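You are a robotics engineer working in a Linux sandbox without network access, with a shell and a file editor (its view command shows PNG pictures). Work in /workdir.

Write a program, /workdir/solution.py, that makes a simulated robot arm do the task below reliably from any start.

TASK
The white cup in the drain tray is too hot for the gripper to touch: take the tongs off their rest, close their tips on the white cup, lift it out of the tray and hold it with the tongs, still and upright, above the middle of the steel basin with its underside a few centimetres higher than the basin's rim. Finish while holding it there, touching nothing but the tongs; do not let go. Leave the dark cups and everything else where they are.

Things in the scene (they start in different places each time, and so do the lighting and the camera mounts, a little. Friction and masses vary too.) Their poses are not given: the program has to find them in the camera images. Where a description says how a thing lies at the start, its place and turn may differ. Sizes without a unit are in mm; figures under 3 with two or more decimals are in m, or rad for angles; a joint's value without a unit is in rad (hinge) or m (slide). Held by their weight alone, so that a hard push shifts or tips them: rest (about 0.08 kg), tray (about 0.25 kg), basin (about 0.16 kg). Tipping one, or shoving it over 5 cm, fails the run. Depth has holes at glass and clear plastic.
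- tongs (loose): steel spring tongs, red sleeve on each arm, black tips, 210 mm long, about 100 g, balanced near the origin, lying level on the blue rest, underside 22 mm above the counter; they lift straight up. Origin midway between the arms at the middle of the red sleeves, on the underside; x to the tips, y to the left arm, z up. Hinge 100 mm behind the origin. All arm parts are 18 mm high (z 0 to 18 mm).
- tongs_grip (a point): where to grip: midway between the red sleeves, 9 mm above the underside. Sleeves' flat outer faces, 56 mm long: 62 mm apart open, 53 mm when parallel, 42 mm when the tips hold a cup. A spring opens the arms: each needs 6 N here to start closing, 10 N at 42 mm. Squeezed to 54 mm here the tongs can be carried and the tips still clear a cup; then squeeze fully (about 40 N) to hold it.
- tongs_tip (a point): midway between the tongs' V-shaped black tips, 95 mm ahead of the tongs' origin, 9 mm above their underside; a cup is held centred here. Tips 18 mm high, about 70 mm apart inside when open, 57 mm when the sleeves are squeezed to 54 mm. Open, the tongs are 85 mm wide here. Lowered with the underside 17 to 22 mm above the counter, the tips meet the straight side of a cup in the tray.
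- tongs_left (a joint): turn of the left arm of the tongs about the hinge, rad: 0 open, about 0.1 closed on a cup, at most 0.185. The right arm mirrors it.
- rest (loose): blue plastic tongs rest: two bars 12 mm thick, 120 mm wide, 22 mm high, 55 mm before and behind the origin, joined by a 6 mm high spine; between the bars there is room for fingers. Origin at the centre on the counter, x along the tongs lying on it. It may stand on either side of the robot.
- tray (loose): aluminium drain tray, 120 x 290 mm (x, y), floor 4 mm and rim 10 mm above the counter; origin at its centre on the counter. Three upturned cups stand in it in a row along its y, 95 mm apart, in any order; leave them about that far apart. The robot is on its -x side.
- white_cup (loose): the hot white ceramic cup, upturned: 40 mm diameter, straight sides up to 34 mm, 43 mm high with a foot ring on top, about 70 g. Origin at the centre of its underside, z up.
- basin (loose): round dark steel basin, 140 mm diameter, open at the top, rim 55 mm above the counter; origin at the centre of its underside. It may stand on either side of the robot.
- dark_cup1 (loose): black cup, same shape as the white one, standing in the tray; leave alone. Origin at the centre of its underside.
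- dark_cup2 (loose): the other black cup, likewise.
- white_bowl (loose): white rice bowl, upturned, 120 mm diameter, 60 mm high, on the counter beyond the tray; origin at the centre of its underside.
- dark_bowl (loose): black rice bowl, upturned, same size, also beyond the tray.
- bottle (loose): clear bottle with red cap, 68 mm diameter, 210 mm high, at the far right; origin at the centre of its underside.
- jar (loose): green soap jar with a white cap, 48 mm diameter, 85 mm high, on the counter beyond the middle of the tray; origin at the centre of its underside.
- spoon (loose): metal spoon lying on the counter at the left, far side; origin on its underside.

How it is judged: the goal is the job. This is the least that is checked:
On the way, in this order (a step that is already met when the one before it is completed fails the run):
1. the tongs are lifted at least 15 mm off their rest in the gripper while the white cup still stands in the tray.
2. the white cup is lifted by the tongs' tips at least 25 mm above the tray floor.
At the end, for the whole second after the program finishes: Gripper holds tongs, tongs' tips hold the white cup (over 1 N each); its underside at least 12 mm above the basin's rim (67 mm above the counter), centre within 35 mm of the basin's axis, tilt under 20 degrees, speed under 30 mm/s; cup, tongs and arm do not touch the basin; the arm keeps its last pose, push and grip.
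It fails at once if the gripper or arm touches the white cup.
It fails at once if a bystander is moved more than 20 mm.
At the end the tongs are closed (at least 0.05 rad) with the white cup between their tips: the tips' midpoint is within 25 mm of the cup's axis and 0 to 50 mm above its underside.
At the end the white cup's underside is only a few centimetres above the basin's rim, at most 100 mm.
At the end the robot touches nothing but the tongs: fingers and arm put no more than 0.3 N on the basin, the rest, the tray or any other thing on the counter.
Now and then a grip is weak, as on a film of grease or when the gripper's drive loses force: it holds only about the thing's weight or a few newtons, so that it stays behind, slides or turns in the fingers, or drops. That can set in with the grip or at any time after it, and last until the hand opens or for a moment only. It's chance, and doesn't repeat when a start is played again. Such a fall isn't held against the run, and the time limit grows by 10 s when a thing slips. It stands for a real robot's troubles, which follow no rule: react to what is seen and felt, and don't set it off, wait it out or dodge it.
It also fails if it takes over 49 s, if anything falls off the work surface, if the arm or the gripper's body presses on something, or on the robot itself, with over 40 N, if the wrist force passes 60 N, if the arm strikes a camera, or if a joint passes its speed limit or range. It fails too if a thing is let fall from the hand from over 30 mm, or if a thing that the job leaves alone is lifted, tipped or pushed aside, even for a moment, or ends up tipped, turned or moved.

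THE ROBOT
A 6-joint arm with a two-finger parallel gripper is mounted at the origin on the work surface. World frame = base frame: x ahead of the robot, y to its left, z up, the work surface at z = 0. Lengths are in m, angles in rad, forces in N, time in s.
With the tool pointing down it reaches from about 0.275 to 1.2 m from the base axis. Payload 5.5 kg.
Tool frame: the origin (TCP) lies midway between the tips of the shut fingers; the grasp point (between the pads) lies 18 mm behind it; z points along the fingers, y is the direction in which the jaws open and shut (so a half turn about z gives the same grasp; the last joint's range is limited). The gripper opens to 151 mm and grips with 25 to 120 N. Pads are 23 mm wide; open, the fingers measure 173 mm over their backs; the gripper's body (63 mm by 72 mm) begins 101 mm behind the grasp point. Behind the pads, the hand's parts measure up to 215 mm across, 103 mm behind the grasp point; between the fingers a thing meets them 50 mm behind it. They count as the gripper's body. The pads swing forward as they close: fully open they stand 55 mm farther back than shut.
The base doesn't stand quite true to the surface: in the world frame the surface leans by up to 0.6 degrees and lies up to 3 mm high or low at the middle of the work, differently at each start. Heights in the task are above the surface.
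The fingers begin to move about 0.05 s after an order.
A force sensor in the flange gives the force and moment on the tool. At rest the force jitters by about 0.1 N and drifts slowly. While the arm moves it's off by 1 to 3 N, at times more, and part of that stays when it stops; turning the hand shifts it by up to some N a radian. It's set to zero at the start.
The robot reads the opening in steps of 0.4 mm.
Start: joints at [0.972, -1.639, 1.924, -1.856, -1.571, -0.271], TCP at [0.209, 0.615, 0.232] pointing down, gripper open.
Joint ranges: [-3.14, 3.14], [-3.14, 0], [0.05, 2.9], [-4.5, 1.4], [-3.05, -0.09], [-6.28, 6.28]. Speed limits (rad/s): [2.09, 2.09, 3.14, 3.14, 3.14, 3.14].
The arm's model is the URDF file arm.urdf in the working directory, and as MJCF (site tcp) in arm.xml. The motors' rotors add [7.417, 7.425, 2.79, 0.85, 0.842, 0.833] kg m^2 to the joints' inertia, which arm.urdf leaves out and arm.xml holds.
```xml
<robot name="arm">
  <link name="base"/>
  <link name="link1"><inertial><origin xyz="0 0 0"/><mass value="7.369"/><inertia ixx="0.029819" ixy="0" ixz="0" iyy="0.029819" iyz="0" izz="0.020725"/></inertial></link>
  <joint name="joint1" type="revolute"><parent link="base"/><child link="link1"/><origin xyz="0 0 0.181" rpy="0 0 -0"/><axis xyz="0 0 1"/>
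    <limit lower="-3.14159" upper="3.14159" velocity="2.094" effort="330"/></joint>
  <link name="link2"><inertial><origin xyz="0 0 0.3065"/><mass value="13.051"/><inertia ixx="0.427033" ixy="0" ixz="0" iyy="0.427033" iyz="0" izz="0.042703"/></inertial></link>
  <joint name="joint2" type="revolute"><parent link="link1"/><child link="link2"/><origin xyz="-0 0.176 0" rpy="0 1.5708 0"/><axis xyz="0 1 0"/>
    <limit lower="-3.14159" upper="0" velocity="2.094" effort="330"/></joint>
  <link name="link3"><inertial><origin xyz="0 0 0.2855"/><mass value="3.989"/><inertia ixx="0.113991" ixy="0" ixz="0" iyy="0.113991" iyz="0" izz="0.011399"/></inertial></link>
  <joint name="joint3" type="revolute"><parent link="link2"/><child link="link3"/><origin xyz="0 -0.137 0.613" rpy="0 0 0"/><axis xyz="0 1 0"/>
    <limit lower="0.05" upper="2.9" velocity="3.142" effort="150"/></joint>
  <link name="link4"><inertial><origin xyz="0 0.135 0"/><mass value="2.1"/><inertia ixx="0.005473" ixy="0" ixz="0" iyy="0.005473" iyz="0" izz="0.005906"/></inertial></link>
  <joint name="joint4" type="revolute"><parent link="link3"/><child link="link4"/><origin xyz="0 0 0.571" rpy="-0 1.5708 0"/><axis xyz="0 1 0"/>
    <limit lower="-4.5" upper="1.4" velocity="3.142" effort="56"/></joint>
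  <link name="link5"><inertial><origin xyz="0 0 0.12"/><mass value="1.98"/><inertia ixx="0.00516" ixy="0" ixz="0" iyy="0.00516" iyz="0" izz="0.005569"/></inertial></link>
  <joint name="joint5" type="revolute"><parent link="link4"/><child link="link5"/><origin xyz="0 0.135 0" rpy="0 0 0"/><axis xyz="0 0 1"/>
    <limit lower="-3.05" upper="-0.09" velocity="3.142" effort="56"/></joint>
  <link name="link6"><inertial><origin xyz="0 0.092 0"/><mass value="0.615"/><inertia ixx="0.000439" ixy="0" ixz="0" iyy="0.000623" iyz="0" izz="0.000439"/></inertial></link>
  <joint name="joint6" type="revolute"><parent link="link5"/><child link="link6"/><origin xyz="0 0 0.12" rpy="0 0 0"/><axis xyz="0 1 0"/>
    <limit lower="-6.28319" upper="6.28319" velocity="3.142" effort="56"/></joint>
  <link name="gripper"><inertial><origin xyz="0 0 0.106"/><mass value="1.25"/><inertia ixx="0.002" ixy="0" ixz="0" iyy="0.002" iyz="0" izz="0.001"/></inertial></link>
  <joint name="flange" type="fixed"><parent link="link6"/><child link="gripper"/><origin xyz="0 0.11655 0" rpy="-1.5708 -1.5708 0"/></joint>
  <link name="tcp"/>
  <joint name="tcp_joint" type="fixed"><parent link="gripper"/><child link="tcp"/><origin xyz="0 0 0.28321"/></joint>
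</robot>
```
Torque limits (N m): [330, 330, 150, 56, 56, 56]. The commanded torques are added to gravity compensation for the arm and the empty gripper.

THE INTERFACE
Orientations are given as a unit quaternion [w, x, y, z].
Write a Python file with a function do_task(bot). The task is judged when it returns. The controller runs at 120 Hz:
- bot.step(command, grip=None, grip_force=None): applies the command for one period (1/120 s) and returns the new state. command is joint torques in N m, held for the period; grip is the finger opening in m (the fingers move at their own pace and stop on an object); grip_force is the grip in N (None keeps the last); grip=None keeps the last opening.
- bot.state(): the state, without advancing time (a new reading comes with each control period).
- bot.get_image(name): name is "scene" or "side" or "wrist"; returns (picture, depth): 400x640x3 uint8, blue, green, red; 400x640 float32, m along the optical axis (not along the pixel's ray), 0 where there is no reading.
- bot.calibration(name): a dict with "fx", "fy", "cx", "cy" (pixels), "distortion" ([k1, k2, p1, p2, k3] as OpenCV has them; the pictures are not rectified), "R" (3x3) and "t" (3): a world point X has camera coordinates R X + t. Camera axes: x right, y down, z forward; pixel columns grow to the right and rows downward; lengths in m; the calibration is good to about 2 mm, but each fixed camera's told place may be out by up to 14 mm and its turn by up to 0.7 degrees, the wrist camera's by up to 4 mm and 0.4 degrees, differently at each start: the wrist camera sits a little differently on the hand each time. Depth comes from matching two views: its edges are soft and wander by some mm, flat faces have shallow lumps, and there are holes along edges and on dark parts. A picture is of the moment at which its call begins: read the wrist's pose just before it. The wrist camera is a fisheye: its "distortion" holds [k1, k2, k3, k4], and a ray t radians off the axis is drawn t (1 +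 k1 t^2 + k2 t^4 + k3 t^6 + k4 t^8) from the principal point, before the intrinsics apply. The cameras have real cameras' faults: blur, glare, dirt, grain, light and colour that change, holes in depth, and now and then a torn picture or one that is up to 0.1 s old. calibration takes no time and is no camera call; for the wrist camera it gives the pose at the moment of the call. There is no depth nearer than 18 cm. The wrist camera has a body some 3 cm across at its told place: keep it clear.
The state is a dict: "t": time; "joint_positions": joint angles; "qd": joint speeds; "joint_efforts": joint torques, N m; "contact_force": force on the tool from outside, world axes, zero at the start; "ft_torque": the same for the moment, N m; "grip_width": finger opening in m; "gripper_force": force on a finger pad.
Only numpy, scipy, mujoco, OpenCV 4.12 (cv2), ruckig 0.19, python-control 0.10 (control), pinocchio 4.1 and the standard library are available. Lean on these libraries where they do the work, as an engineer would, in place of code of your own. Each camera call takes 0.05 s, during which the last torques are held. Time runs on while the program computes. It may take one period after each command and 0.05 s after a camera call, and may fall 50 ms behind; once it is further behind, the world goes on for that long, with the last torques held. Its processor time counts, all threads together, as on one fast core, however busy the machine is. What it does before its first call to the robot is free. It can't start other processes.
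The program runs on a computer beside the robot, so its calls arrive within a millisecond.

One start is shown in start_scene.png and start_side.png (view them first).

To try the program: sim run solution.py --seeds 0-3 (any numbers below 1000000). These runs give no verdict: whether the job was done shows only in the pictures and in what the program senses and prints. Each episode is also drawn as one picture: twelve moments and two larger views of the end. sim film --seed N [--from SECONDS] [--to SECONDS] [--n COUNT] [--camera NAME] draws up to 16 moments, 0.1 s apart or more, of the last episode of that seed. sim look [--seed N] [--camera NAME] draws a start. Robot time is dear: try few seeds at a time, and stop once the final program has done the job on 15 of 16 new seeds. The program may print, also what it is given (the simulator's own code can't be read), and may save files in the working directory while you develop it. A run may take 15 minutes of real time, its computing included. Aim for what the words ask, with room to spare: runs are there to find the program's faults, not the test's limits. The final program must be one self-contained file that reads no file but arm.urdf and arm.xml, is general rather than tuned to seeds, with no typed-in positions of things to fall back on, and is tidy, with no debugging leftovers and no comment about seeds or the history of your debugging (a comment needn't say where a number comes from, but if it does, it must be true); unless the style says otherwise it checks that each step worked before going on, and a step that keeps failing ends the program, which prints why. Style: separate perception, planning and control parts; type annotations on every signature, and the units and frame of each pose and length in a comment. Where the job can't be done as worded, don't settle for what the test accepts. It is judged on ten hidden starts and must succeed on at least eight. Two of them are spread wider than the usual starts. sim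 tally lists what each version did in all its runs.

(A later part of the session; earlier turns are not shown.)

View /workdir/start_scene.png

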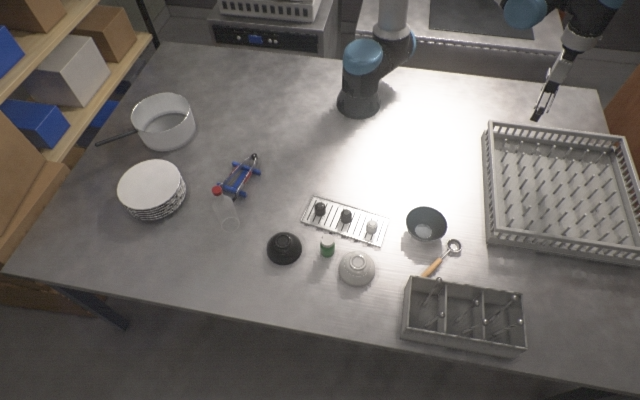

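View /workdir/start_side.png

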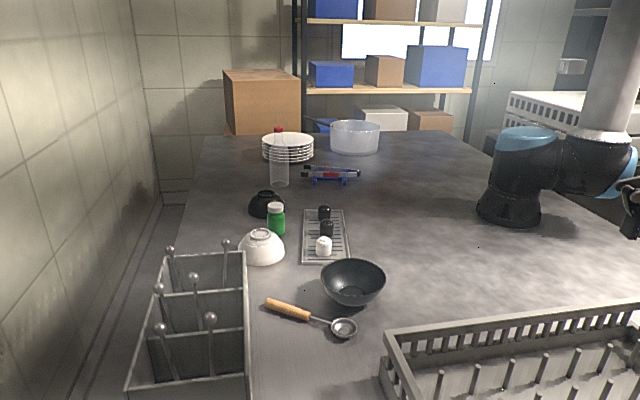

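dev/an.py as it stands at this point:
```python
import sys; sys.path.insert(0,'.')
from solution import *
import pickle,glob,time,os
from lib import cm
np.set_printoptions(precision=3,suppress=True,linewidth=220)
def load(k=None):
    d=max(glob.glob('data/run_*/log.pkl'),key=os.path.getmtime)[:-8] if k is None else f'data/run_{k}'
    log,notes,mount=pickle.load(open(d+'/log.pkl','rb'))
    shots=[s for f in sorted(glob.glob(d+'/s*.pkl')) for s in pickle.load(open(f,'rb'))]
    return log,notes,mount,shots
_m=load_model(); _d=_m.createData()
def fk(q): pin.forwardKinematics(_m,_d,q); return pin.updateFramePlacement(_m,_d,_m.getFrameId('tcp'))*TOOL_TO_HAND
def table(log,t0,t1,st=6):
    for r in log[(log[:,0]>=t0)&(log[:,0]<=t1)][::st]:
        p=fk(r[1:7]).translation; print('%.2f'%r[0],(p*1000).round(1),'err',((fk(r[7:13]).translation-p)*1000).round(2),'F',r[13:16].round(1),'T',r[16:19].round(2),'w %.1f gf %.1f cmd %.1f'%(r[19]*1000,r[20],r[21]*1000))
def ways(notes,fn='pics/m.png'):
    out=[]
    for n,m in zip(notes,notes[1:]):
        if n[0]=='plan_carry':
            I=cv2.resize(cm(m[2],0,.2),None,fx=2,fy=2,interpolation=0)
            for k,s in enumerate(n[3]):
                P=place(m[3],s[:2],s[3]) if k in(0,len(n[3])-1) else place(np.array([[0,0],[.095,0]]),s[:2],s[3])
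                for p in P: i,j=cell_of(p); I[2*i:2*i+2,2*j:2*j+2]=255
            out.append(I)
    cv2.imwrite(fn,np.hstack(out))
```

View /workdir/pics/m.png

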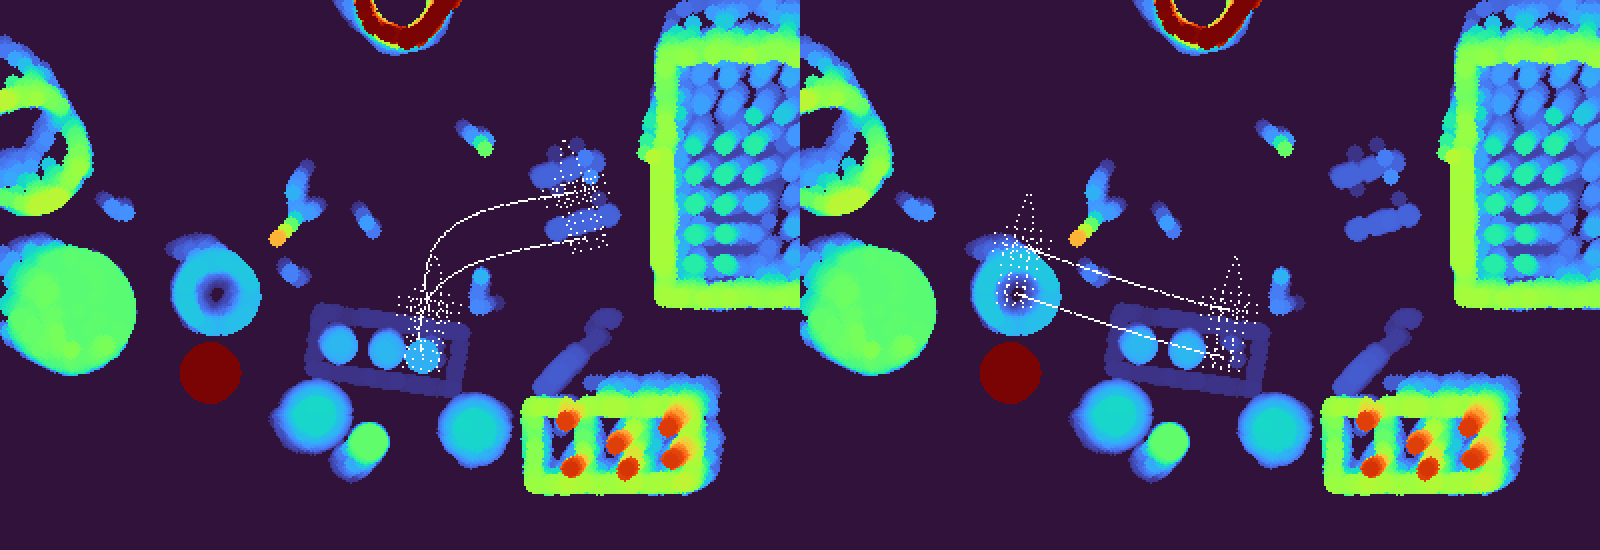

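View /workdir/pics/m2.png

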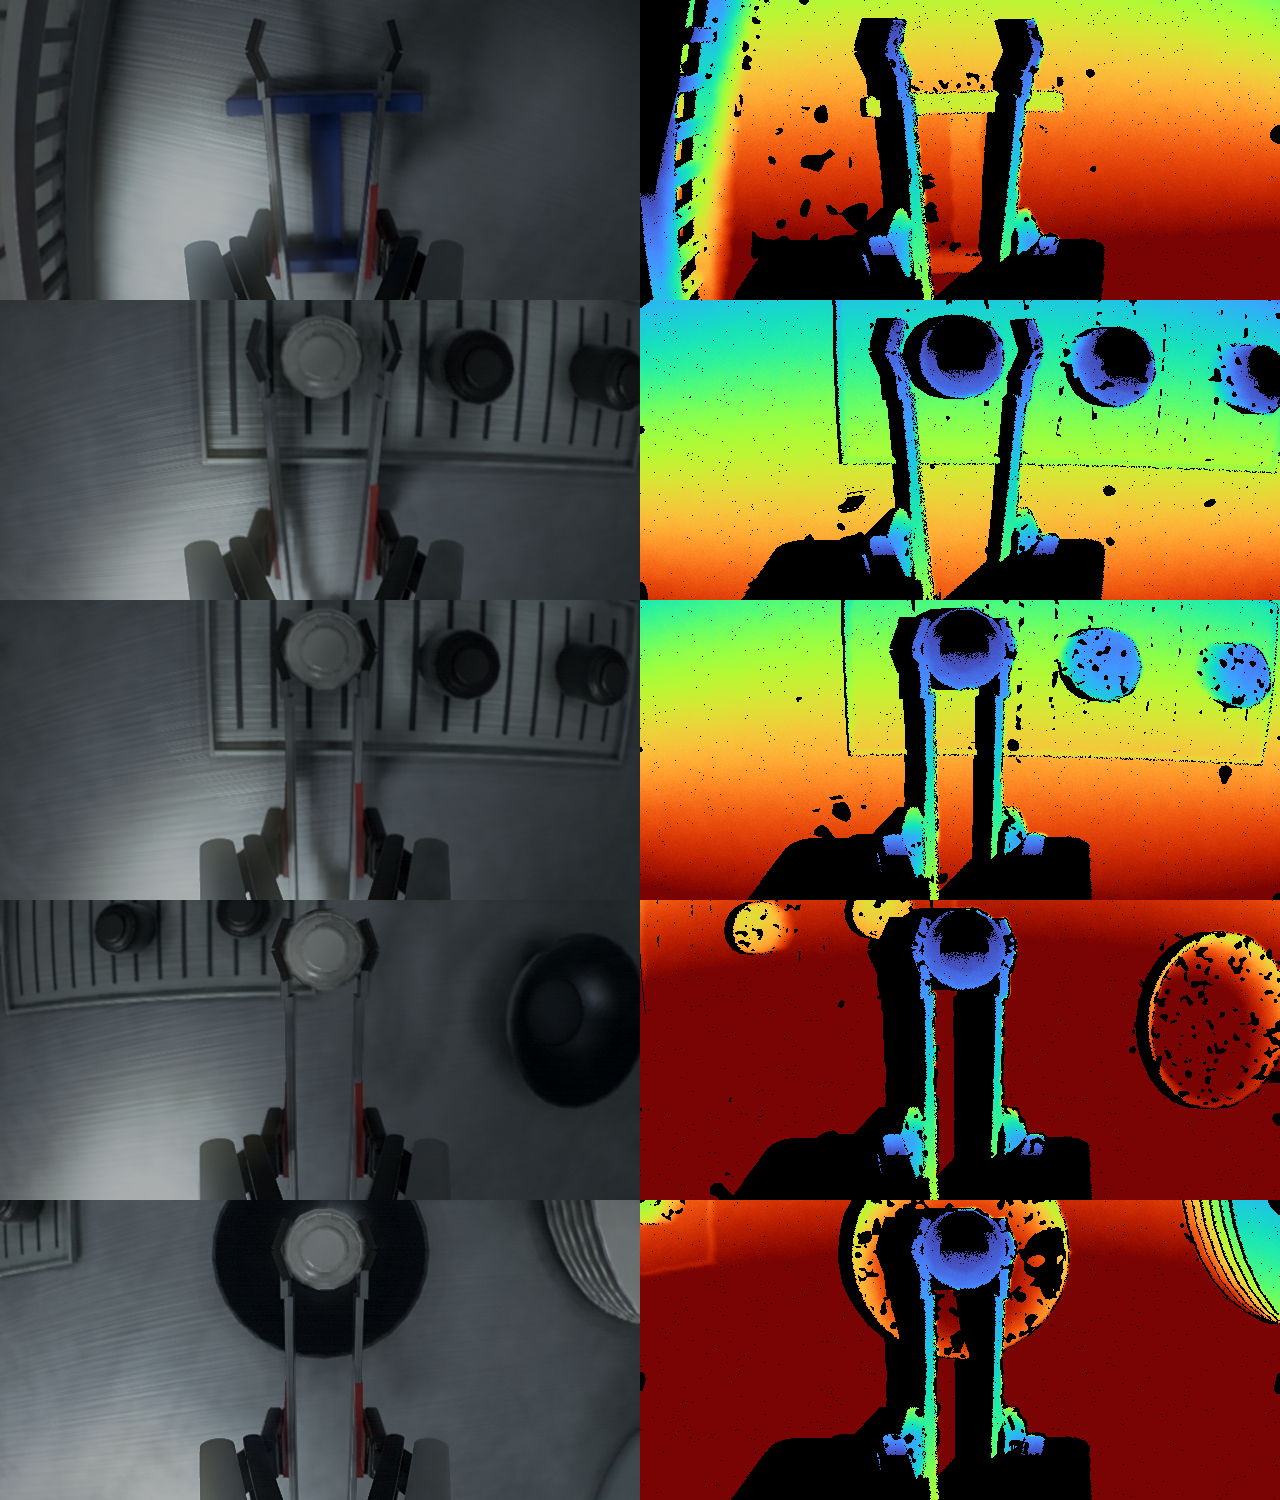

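```bash
cd /workdir; cat > dev/a2.py <<'EOF'
from an import *
log,notes,mount,shots=load()
table(log,21.6,22.0,1)
sh,_=pickle.load(open('data/ex1.pkl','rb'))
w=[s for s in sh if s[0]=='wrist'][2:]
out=[]
for s in w:
    g=cv2.GaussianBlur(s[3].mean(2),(0,0),.5); W=s[1]['grip_width']; c=s[2]; H=fk(s[1]['joint_positions']); M=H.inverse()*Pose(c['R'],c['t']).inverse(); R=pixel_rays(c,True)@M.rotation.T
    u={0:157,1:243,2:316}[len(out)]; col=g[195:260,u-2:u+3].mean(1); d=np.diff(col); k=d.argmin(); r=195+k+.5+(d[k-1]-d[k+1])/(2*(d[k-1]-2*d[k]+d[k+1]))
    ray=R[int(r),u]*(1-r%1)+R[int(r)+1,u]*(r%1); print(W,r,M.translation[2]+ray[2]/ray[0]*(.0115-M.translation[0])); out.append(0)
EOF
python3 dev/a2.py
```

```text
21.60 [ 507.5 -313.   127.8] err [0.26 1.48 0.57] F [-7.4 -1.6  2.5] T [-0.36 -0.16 -0.05] w 41.1 gf 41.3 cmd 0.0
21.61 [ 507.1 -314.3  127. ] err [0.2  1.56 0.45] F [-4.7 -3.1 10. ] T [-0.8  -0.74 -0.07] w 41.1 gf 41.4 cmd 0.0
21.62 [ 506.5 -315.5  125.8] err [0.32 1.43 0.67] F [-6.6 -0.9  3.1] T [-0.29 -0.27 -0.06] w 41.1 gf 41.3 cmd 0.0
21.62 [ 506.  -316.6  124.6] err [0.47 1.26 0.91] F [-10.1   2.1  -9.3] T [ 0.57  0.62 -0.03] w 41.1 gf 41.3 cmd 0.0
21.63 [ 505.5 -317.9  123.7] err [0.45 1.29 0.88] F [ -9.9   3.5 -11.9] T [ 0.79  0.88 -0.01] w 41.1 gf 41.2 cmd 0.0
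21.64 [ 505.2 -319.4  123.1] err [0.28 1.48 0.6 ] F [-7.   0.8 -2.5] T [ 0.    0.26 -0.03] w 41.1 gf 41.3 cmd 0.0
21.65 [ 504.9 -320.8  122.3] err [0.14 1.59 0.38] F [-3.7 -1.9  8.1] T [-0.76 -0.57 -0.06] w 41.1 gf 41.4 cmd 0.0
21.66 [ 504.4 -322.   121.2] err [0.21 1.52 0.5 ] F [-4.1 -1.2  7.8] T [-0.59 -0.6  -0.06] w 41.1 gf 41.3 cmd 0.0
21.67 [ 503.8 -323.1  120. ] err [0.4  1.34 0.8 ] F [-8.1  2.1 -3.6] T [ 0.3   0.27 -0.03] w 41.1 gf 41.3 cmd 0.0
21.68 [ 503.2 -324.4  118.9] err [0.47 1.26 0.92] F [-10.8   4.4 -12.2] T [ 0.84  0.94 -0.01] w 41.1 gf 41.2 cmd 0.0
21.68 [ 502.9 -325.8  118.2] err [0.35 1.39 0.72] F [-8.3  2.1 -6.8] T [ 0.36  0.57 -0.02] w 41.1 gf 41.3 cmd 0.0
21.69 [ 502.6 -327.2  117.5] err [0.18 1.58 0.45] F [-5.  -1.2  5.1] T [-0.54 -0.32 -0.06] w 41.1 gf 41.3 cmd 0.0
21.70 [ 502.2 -328.5  116.5] err [0.17 1.57 0.42] F [-3.7 -2.6  9.9] T [-0.8  -0.67 -0.08] w 41.1 gf 41.4 cmd 0.0
21.71 [ 501.6 -329.7  115.3] err [0.34 1.4  0.7 ] F [-6.6  0.7  2.3] T [-0.05 -0.12 -0.05] w 41.1 gf 41.3 cmd 0.0
21.72 [ 501.  -330.8  114.1] err [0.48 1.26 0.94] F [-10.    3.1  -8.9] T [ 0.72  0.75 -0.01] w 41.1 gf 41.3 cmd 0.0
21.73 [ 500.6 -332.1  113.3] err [0.43 1.3  0.86] F [-10.3   2.   -9.5] T [ 0.67  0.83 -0.01] w 41.1 gf 41.3 cmd 0.0
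21.73 [ 500.3 -333.6  112.6] err [0.26 1.49 0.58] F [-6.6 -1.2  1. ] T [-0.17  0.06 -0.04] w 41.1 gf 41.3 cmd 0.0
21.74 [ 499.9 -335.   111.8] err [0.17 1.59 0.43] F [-4.3 -3.4  9. ] T [-0.81 -0.64 -0.07] w 41.1 gf 41.4 cmd 0.0
21.75 [ 499.4 -336.2  110.7] err [0.28 1.47 0.6 ] F [-4.8 -1.9  5.6] T [-0.47 -0.46 -0.05] w 41.1 gf 41.3 cmd 0.0
21.76 [ 498.7 -337.3  109.5] err [0.46 1.28 0.89] F [-8.5  2.3 -6.1] T [ 0.42  0.38 -0.04] w 41.1 gf 41.3 cmd 0.0
21.77 [ 498.2 -338.5  108.5] err [0.5  1.23 0.96] F [-11.2   3.2 -12.9] T [ 0.75  0.98 -0.01] w 41.1 gf 41.2 cmd 0.0
21.77 [ 497.9 -339.9  107.8] err [0.36 1.37 0.7 ] F [-8.4  0.8 -6.9] T [ 0.13  0.51 -0.03] w 41.1 gf 41.3 cmd 0.0
21.78 [ 497.6 -341.4  107.3] err [0.21 1.52 0.42] F [-4.9 -2.3  4.7] T [-0.7  -0.38 -0.05] w 41.1 gf 41.3 cmd 0.0
21.84 [ 493.3 -347.9  100. ] err [ 1.63 -0.11  2.85] F [-9.  -0.1 -9.4] T [-0.01  0.47 -0.04] w 41.1 gf 41.2 cmd 0.0
21.85 [ 492.8 -348.6   99.2] err [ 1.81 -0.36  3.11] F [-15.2   1.9 -25.3] T [ 0.69  1.98 -0.02] w 41.1 gf 41.4 cmd 0.0
21.86 [ 492.7 -349.7   99.2] err [ 1.57 -0.22  2.65] F [-15.4   2.8 -22.1] T [ 0.74  1.97 -0.  ] w 41.1 gf 41.5 cmd 0.0
21.87 [ 492.9 -351.    99.7] err [1.07 0.19 1.75] F [-7.8 -2.8  0.3] T [-0.48  0.26 -0.04] w 41.1 gf 41.7 cmd 0.0
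21.88 [ 492.9 -352.   100. ] err [0.74 0.43 1.15] F [-0.7 -7.4 17.5] T [-1.71 -1.29 -0.09] w 41.1 gf 41.8 cmd 0.0
21.88 [ 492.7 -352.6   99.7] err [0.76 0.3  1.17] F [-3.7 -6.  10.7] T [-1.48 -0.88 -0.1 ] w 41.1 gf 41.8 cmd 0.0
21.89 [ 492.3 -352.9   99.2] err [ 0.91 -0.    1.41] F [-12.3  -0.1 -11.5] T [ 0.13  0.88 -0.05] w 41.1 gf 41.7 cmd 0.0
21.90 [ 492.2 -353.5   99.1] err [ 0.79 -0.05  1.21] F [-16.    4.6 -21.6] T [1.15 1.79 0.01] w 41.1 gf 41.6 cmd 0.0
21.91 [ 492.4 -354.3   99.6] err [0.36 0.3  0.49] F [-10.8   0.7  -8. ] T [ 0.24  0.68 -0.01] w 41.1 gf 41.7 cmd 0.0
21.92 [ 492.7 -355.1  100.1] err [-0.04  0.67 -0.18] F [-2.9 -6.3 14.2] T [-1.58 -1.03 -0.08] w 41.1 gf 41.8 cmd 0.0
21.93 [ 492.6 -355.4  100.1] err [-0.09  0.63 -0.25] F [-1.5 -8.4 16.5] T [-2.04 -1.26 -0.12] w 41.1 gf 41.8 cmd 0.0
21.93 [ 492.3 -355.3   99.5] err [0.15 0.24 0.16] F [-7.8 -0.8 -2.8] T [-0.33  0.22 -0.07] w 41.1 gf 41.7 cmd 0.0
21.94 [ 492.1 -355.4   99.2] err [ 0.27 -0.    0.38] F [-14.3   6.1 -21.4] T [1.43 1.67 0.02] w 41.1 gf 41.6 cmd 0.0
21.95 [ 492.2 -355.7   99.5] err [0.04 0.18 0.  ] F [-12.4   5.1 -17.3] T [1.13 1.32 0.01] w 41.1 gf 41.6 cmd 0.0
21.96 [ 492.5 -356.3  100.1] err [-0.35  0.58 -0.65] F [-5.1 -3.2  5.1] T [-0.9  -0.37 -0.06] w 41.1 gf 41.7 cmd 0.0
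21.97 [ 492.6 -356.5  100.3] err [-0.49  0.7  -0.89] F [-0.8 -8.2 18.7] T [-2.11 -1.44 -0.12] w 41.1 gf 41.9 cmd 0.0
21.98 [ 492.4 -356.3   99.9] err [-0.27  0.38 -0.5 ] F [-5.  -3.7  7.3] T [-0.91 -0.59 -0.09] w 41.1 gf 41.8 cmd 0.0
21.98 [ 492.1 -356.    99.4] err [ 0.01  0.   -0.03] F [-12.4   5.3 -14.8] T [1.21 1.1  0.  ] w 41.1 gf 41.6 cmd 0.0
21.99 [ 492.1 -356.    99.4] err [-0.03  0.01 -0.07] F [-14.    7.5 -21.9] T [1.75 1.62 0.04] w 41.1 gf 41.6 cmd 0.0
22.00 [ 492.4 -356.4  100. ] err [-0.36  0.4  -0.63] F [-8.3  0.2 -4.9] T [ 0.01  0.37 -0.02] w 41.1 gf 41.7 cmd 0.0
0.150654 248.8304350166504 0.059620049960982635
0.079968 212.69485978120332 0.01571479754654584
0.0 205.56884160895143 0.005243232360844952
```

```bash
cd /workdir; cat > dev/a3.py <<'EOF'
from an import *
log,notes,mount,shots=load()
t=log[:,0]; q=log[:,1:7]; tau=log[:,22:28]
rows=[i for i in range(6,len(t)-3) if abs(t[i+2]-t[i-5]-7/120)<1e-3 and t[i]>19.3]
# log row i: state after tau[i]
A=np.array([(q[i+1]-2*q[i]+q[i-1])*120**2 for i in rows])
Mi=[np.linalg.inv(pin.crba(_m,_d,q[i]).copy()) for i in rows]
for j in range(6):
    X=np.array([[ (M@tau[i+1-k])[j] for k in range(6)] for i,M in zip(rows,Mi)])
    w=np.linalg.lstsq(X,A[:,j],rcond=None)[0]; print(j,w,A[:,j].std(),(A[:,j]-X@w).std())
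print(pin.crba(_m,_d,q[-1]).diagonal())
import mujoco
m=mujoco.MjModel.from_xml_path('arm.xml'); d=mujoco.MjData(m); d.qpos[:]=q[-1]; mujoco.mj_forward(m,d); m.opt.gravity[:]=0
for j in range(6):
    d.qacc[:]=np.eye(6)[j]; mujoco.mj_inverse(m,d); print(d.qfrc_inverse[j],pin.rnea(_m,_d,q[-1],np.zeros(6),np.eye(6)[j])[j])
for i in np.flatnonzero((t>21.6)&(t<21.8)): print(round(t[i],3),((q[i+1]-2*q[i]+q[i-1])*120**2).round(1),(np.linalg.inv(pin.crba(_m,_d,q[i]))@tau[i+1]).round(1))
EOF
python3 dev/a3.py
```

```text
Traceback (most recent call last):
  File "/workdir/dev/a3.py", line 7, in <module>
    Mi=[np.linalg.inv(pin.crba(_m,_d,q[i]).copy()) for i in rows]
                               ^^
NameError: name '_m' is not defined. Did you mean: 'cm'?
```

```bash
cd /workdir; sed -i '1a from an import _m,_d' dev/a3.py; python3 dev/a3.py
```

```text
0 [ 0.33   1.075 -0.2   -0.274 -0.266  0.266] 0.5671580427361588 0.1271221786880711
1 [ 0.377  0.79   0.448 -0.477 -0.805  0.568] 1.5021879106080658 0.16235903155114056
2 [ 0.343  0.814  0.437 -0.56  -0.766  0.563] 2.255627696254855 0.2086622208571829
3 [ 0.347  0.879  0.429 -0.574 -0.669  0.525] 1.4178214989198843 0.2347761487108706
4 [ 1.883  0.028 -0.438 -0.382 -0.513 -0.268] 0.13999597688214202 0.0950193037318287
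5 [ 0.983  0.083 -0.189 -0.371  0.36   0.031] 0.5331181098842576 0.1441039830249337
[10.112 12.463  5.952  0.986  0.917  0.835]
10.114542838776774 10.111542838776776
12.468007043054122 12.46300704305412
5.951589951981024 5.951589951981025
0.9855560701261901 0.9855560701261898
0.9171239881246915 0.9171239881246915
0.834623000000203 0.834623000000203
21.608 [-0.2  3.1  4.2  2.5 -0.2  0.4] [-0.   0.6  0.6  0.2  0.   0. ]
21.617 [ 0.1  0.5  0.5  0.2 -0.1 -0.2] [-0.1 -0.7 -1.5 -1.2  0.1 -0.3]
21.625 [ 0.1 -2.4 -4.  -2.1  0.2  0. ] [ 0.  -1.1 -2.  -1.3  0.1 -0.1]
21.633 [ 0.3 -2.  -3.6 -2.1 -0.1  0.1] [ 0.   0.1 -0.2 -0.3  0.  -0. ]
21.642 [0.2 0.8 1.  0.6 0.2 0.1] [-0.3  1.3  1.6  0.6  0.1 -0.3]
21.65 [-0.3  2.8  4.4  2.5 -0.2 -0. ] [-0.2  1.   1.3  0.6 -0.  -0.1]
21.658 [-0.4  1.9  2.3  1.4 -0.2  0.1] [-0.1 -0.2 -0.8 -0.6  0.1 -0.1]
21.667 [ 0.4 -1.2 -2.6 -1.4  0.  -0. ] [ 0.  -1.1 -2.1 -1.6  0.1 -0.3]
21.675 [ 0.3 -2.8 -4.4 -2.6  0.1 -0. ] [ 0.  -0.6 -1.1 -0.8  0.1 -0.1]
21.683 [ 0.1 -0.7 -1.2 -0.3  0.1  0.2] [-0.1  0.8  1.   0.5  0.1 -0. ]
21.692 [-0.1  2.2  3.6  2.   0.  -0.1] [-0.3  1.4  1.7  0.6  0.  -0.3]
21.7 [-0.3  2.8  3.7  2.2 -0.2  0.1] [-0.1  0.4  0.  -0.1  0.  -0. ]
21.708 [ 0.   0.1 -0.8 -0.4  0.   0.1] [ 0.1 -1.  -1.9 -1.2  0.1 -0.1]
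21.717 [ 0.4 -2.7 -4.2 -2.1  0.1 -0. ] [-0.1 -1.  -1.8 -1.2  0.1 -0.3]
21.725 [ 0.2 -1.9 -3.  -1.7  0.1 -0.1] [-0.1  0.2  0.  -0.1  0.1 -0.1]
21.733 [ 0.1  1.2  1.7  1.3 -0.2  0.2] [-0.2  1.2  1.6  1.   0.  -0. ]
21.742 [-0.5  2.9  4.2  2.7  0.2 -0. ] [-0.3  0.9  0.8  0.5  0.1 -0.2]
21.75 [-0.   1.1  1.3  1.3 -0.1  0.1] [ 0.2 -0.8 -1.4 -0.3  0.   0.1]
21.758 [ 0.5 -2.1 -3.4 -1.2 -0.   0.5] [ 0.4 -1.7 -2.5 -0.6  0.1  0.2]
21.767 [ 0.7 -3.4 -4.6 -1.3  0.1  0.2] [ 0.2 -0.9 -1.2  0.2  0.1  0. ]
21.775 [ 0.6 -0.7 -0.8  0.8 -0.   0.3] [0.3 0.4 0.7 1.6 0.1 0.4]
21.783 [-156.   132.    53.3 -103.7   -0.9 -153. ] [ 2.5 -5.2 -4.9  0.7  0.2  2.2]
```

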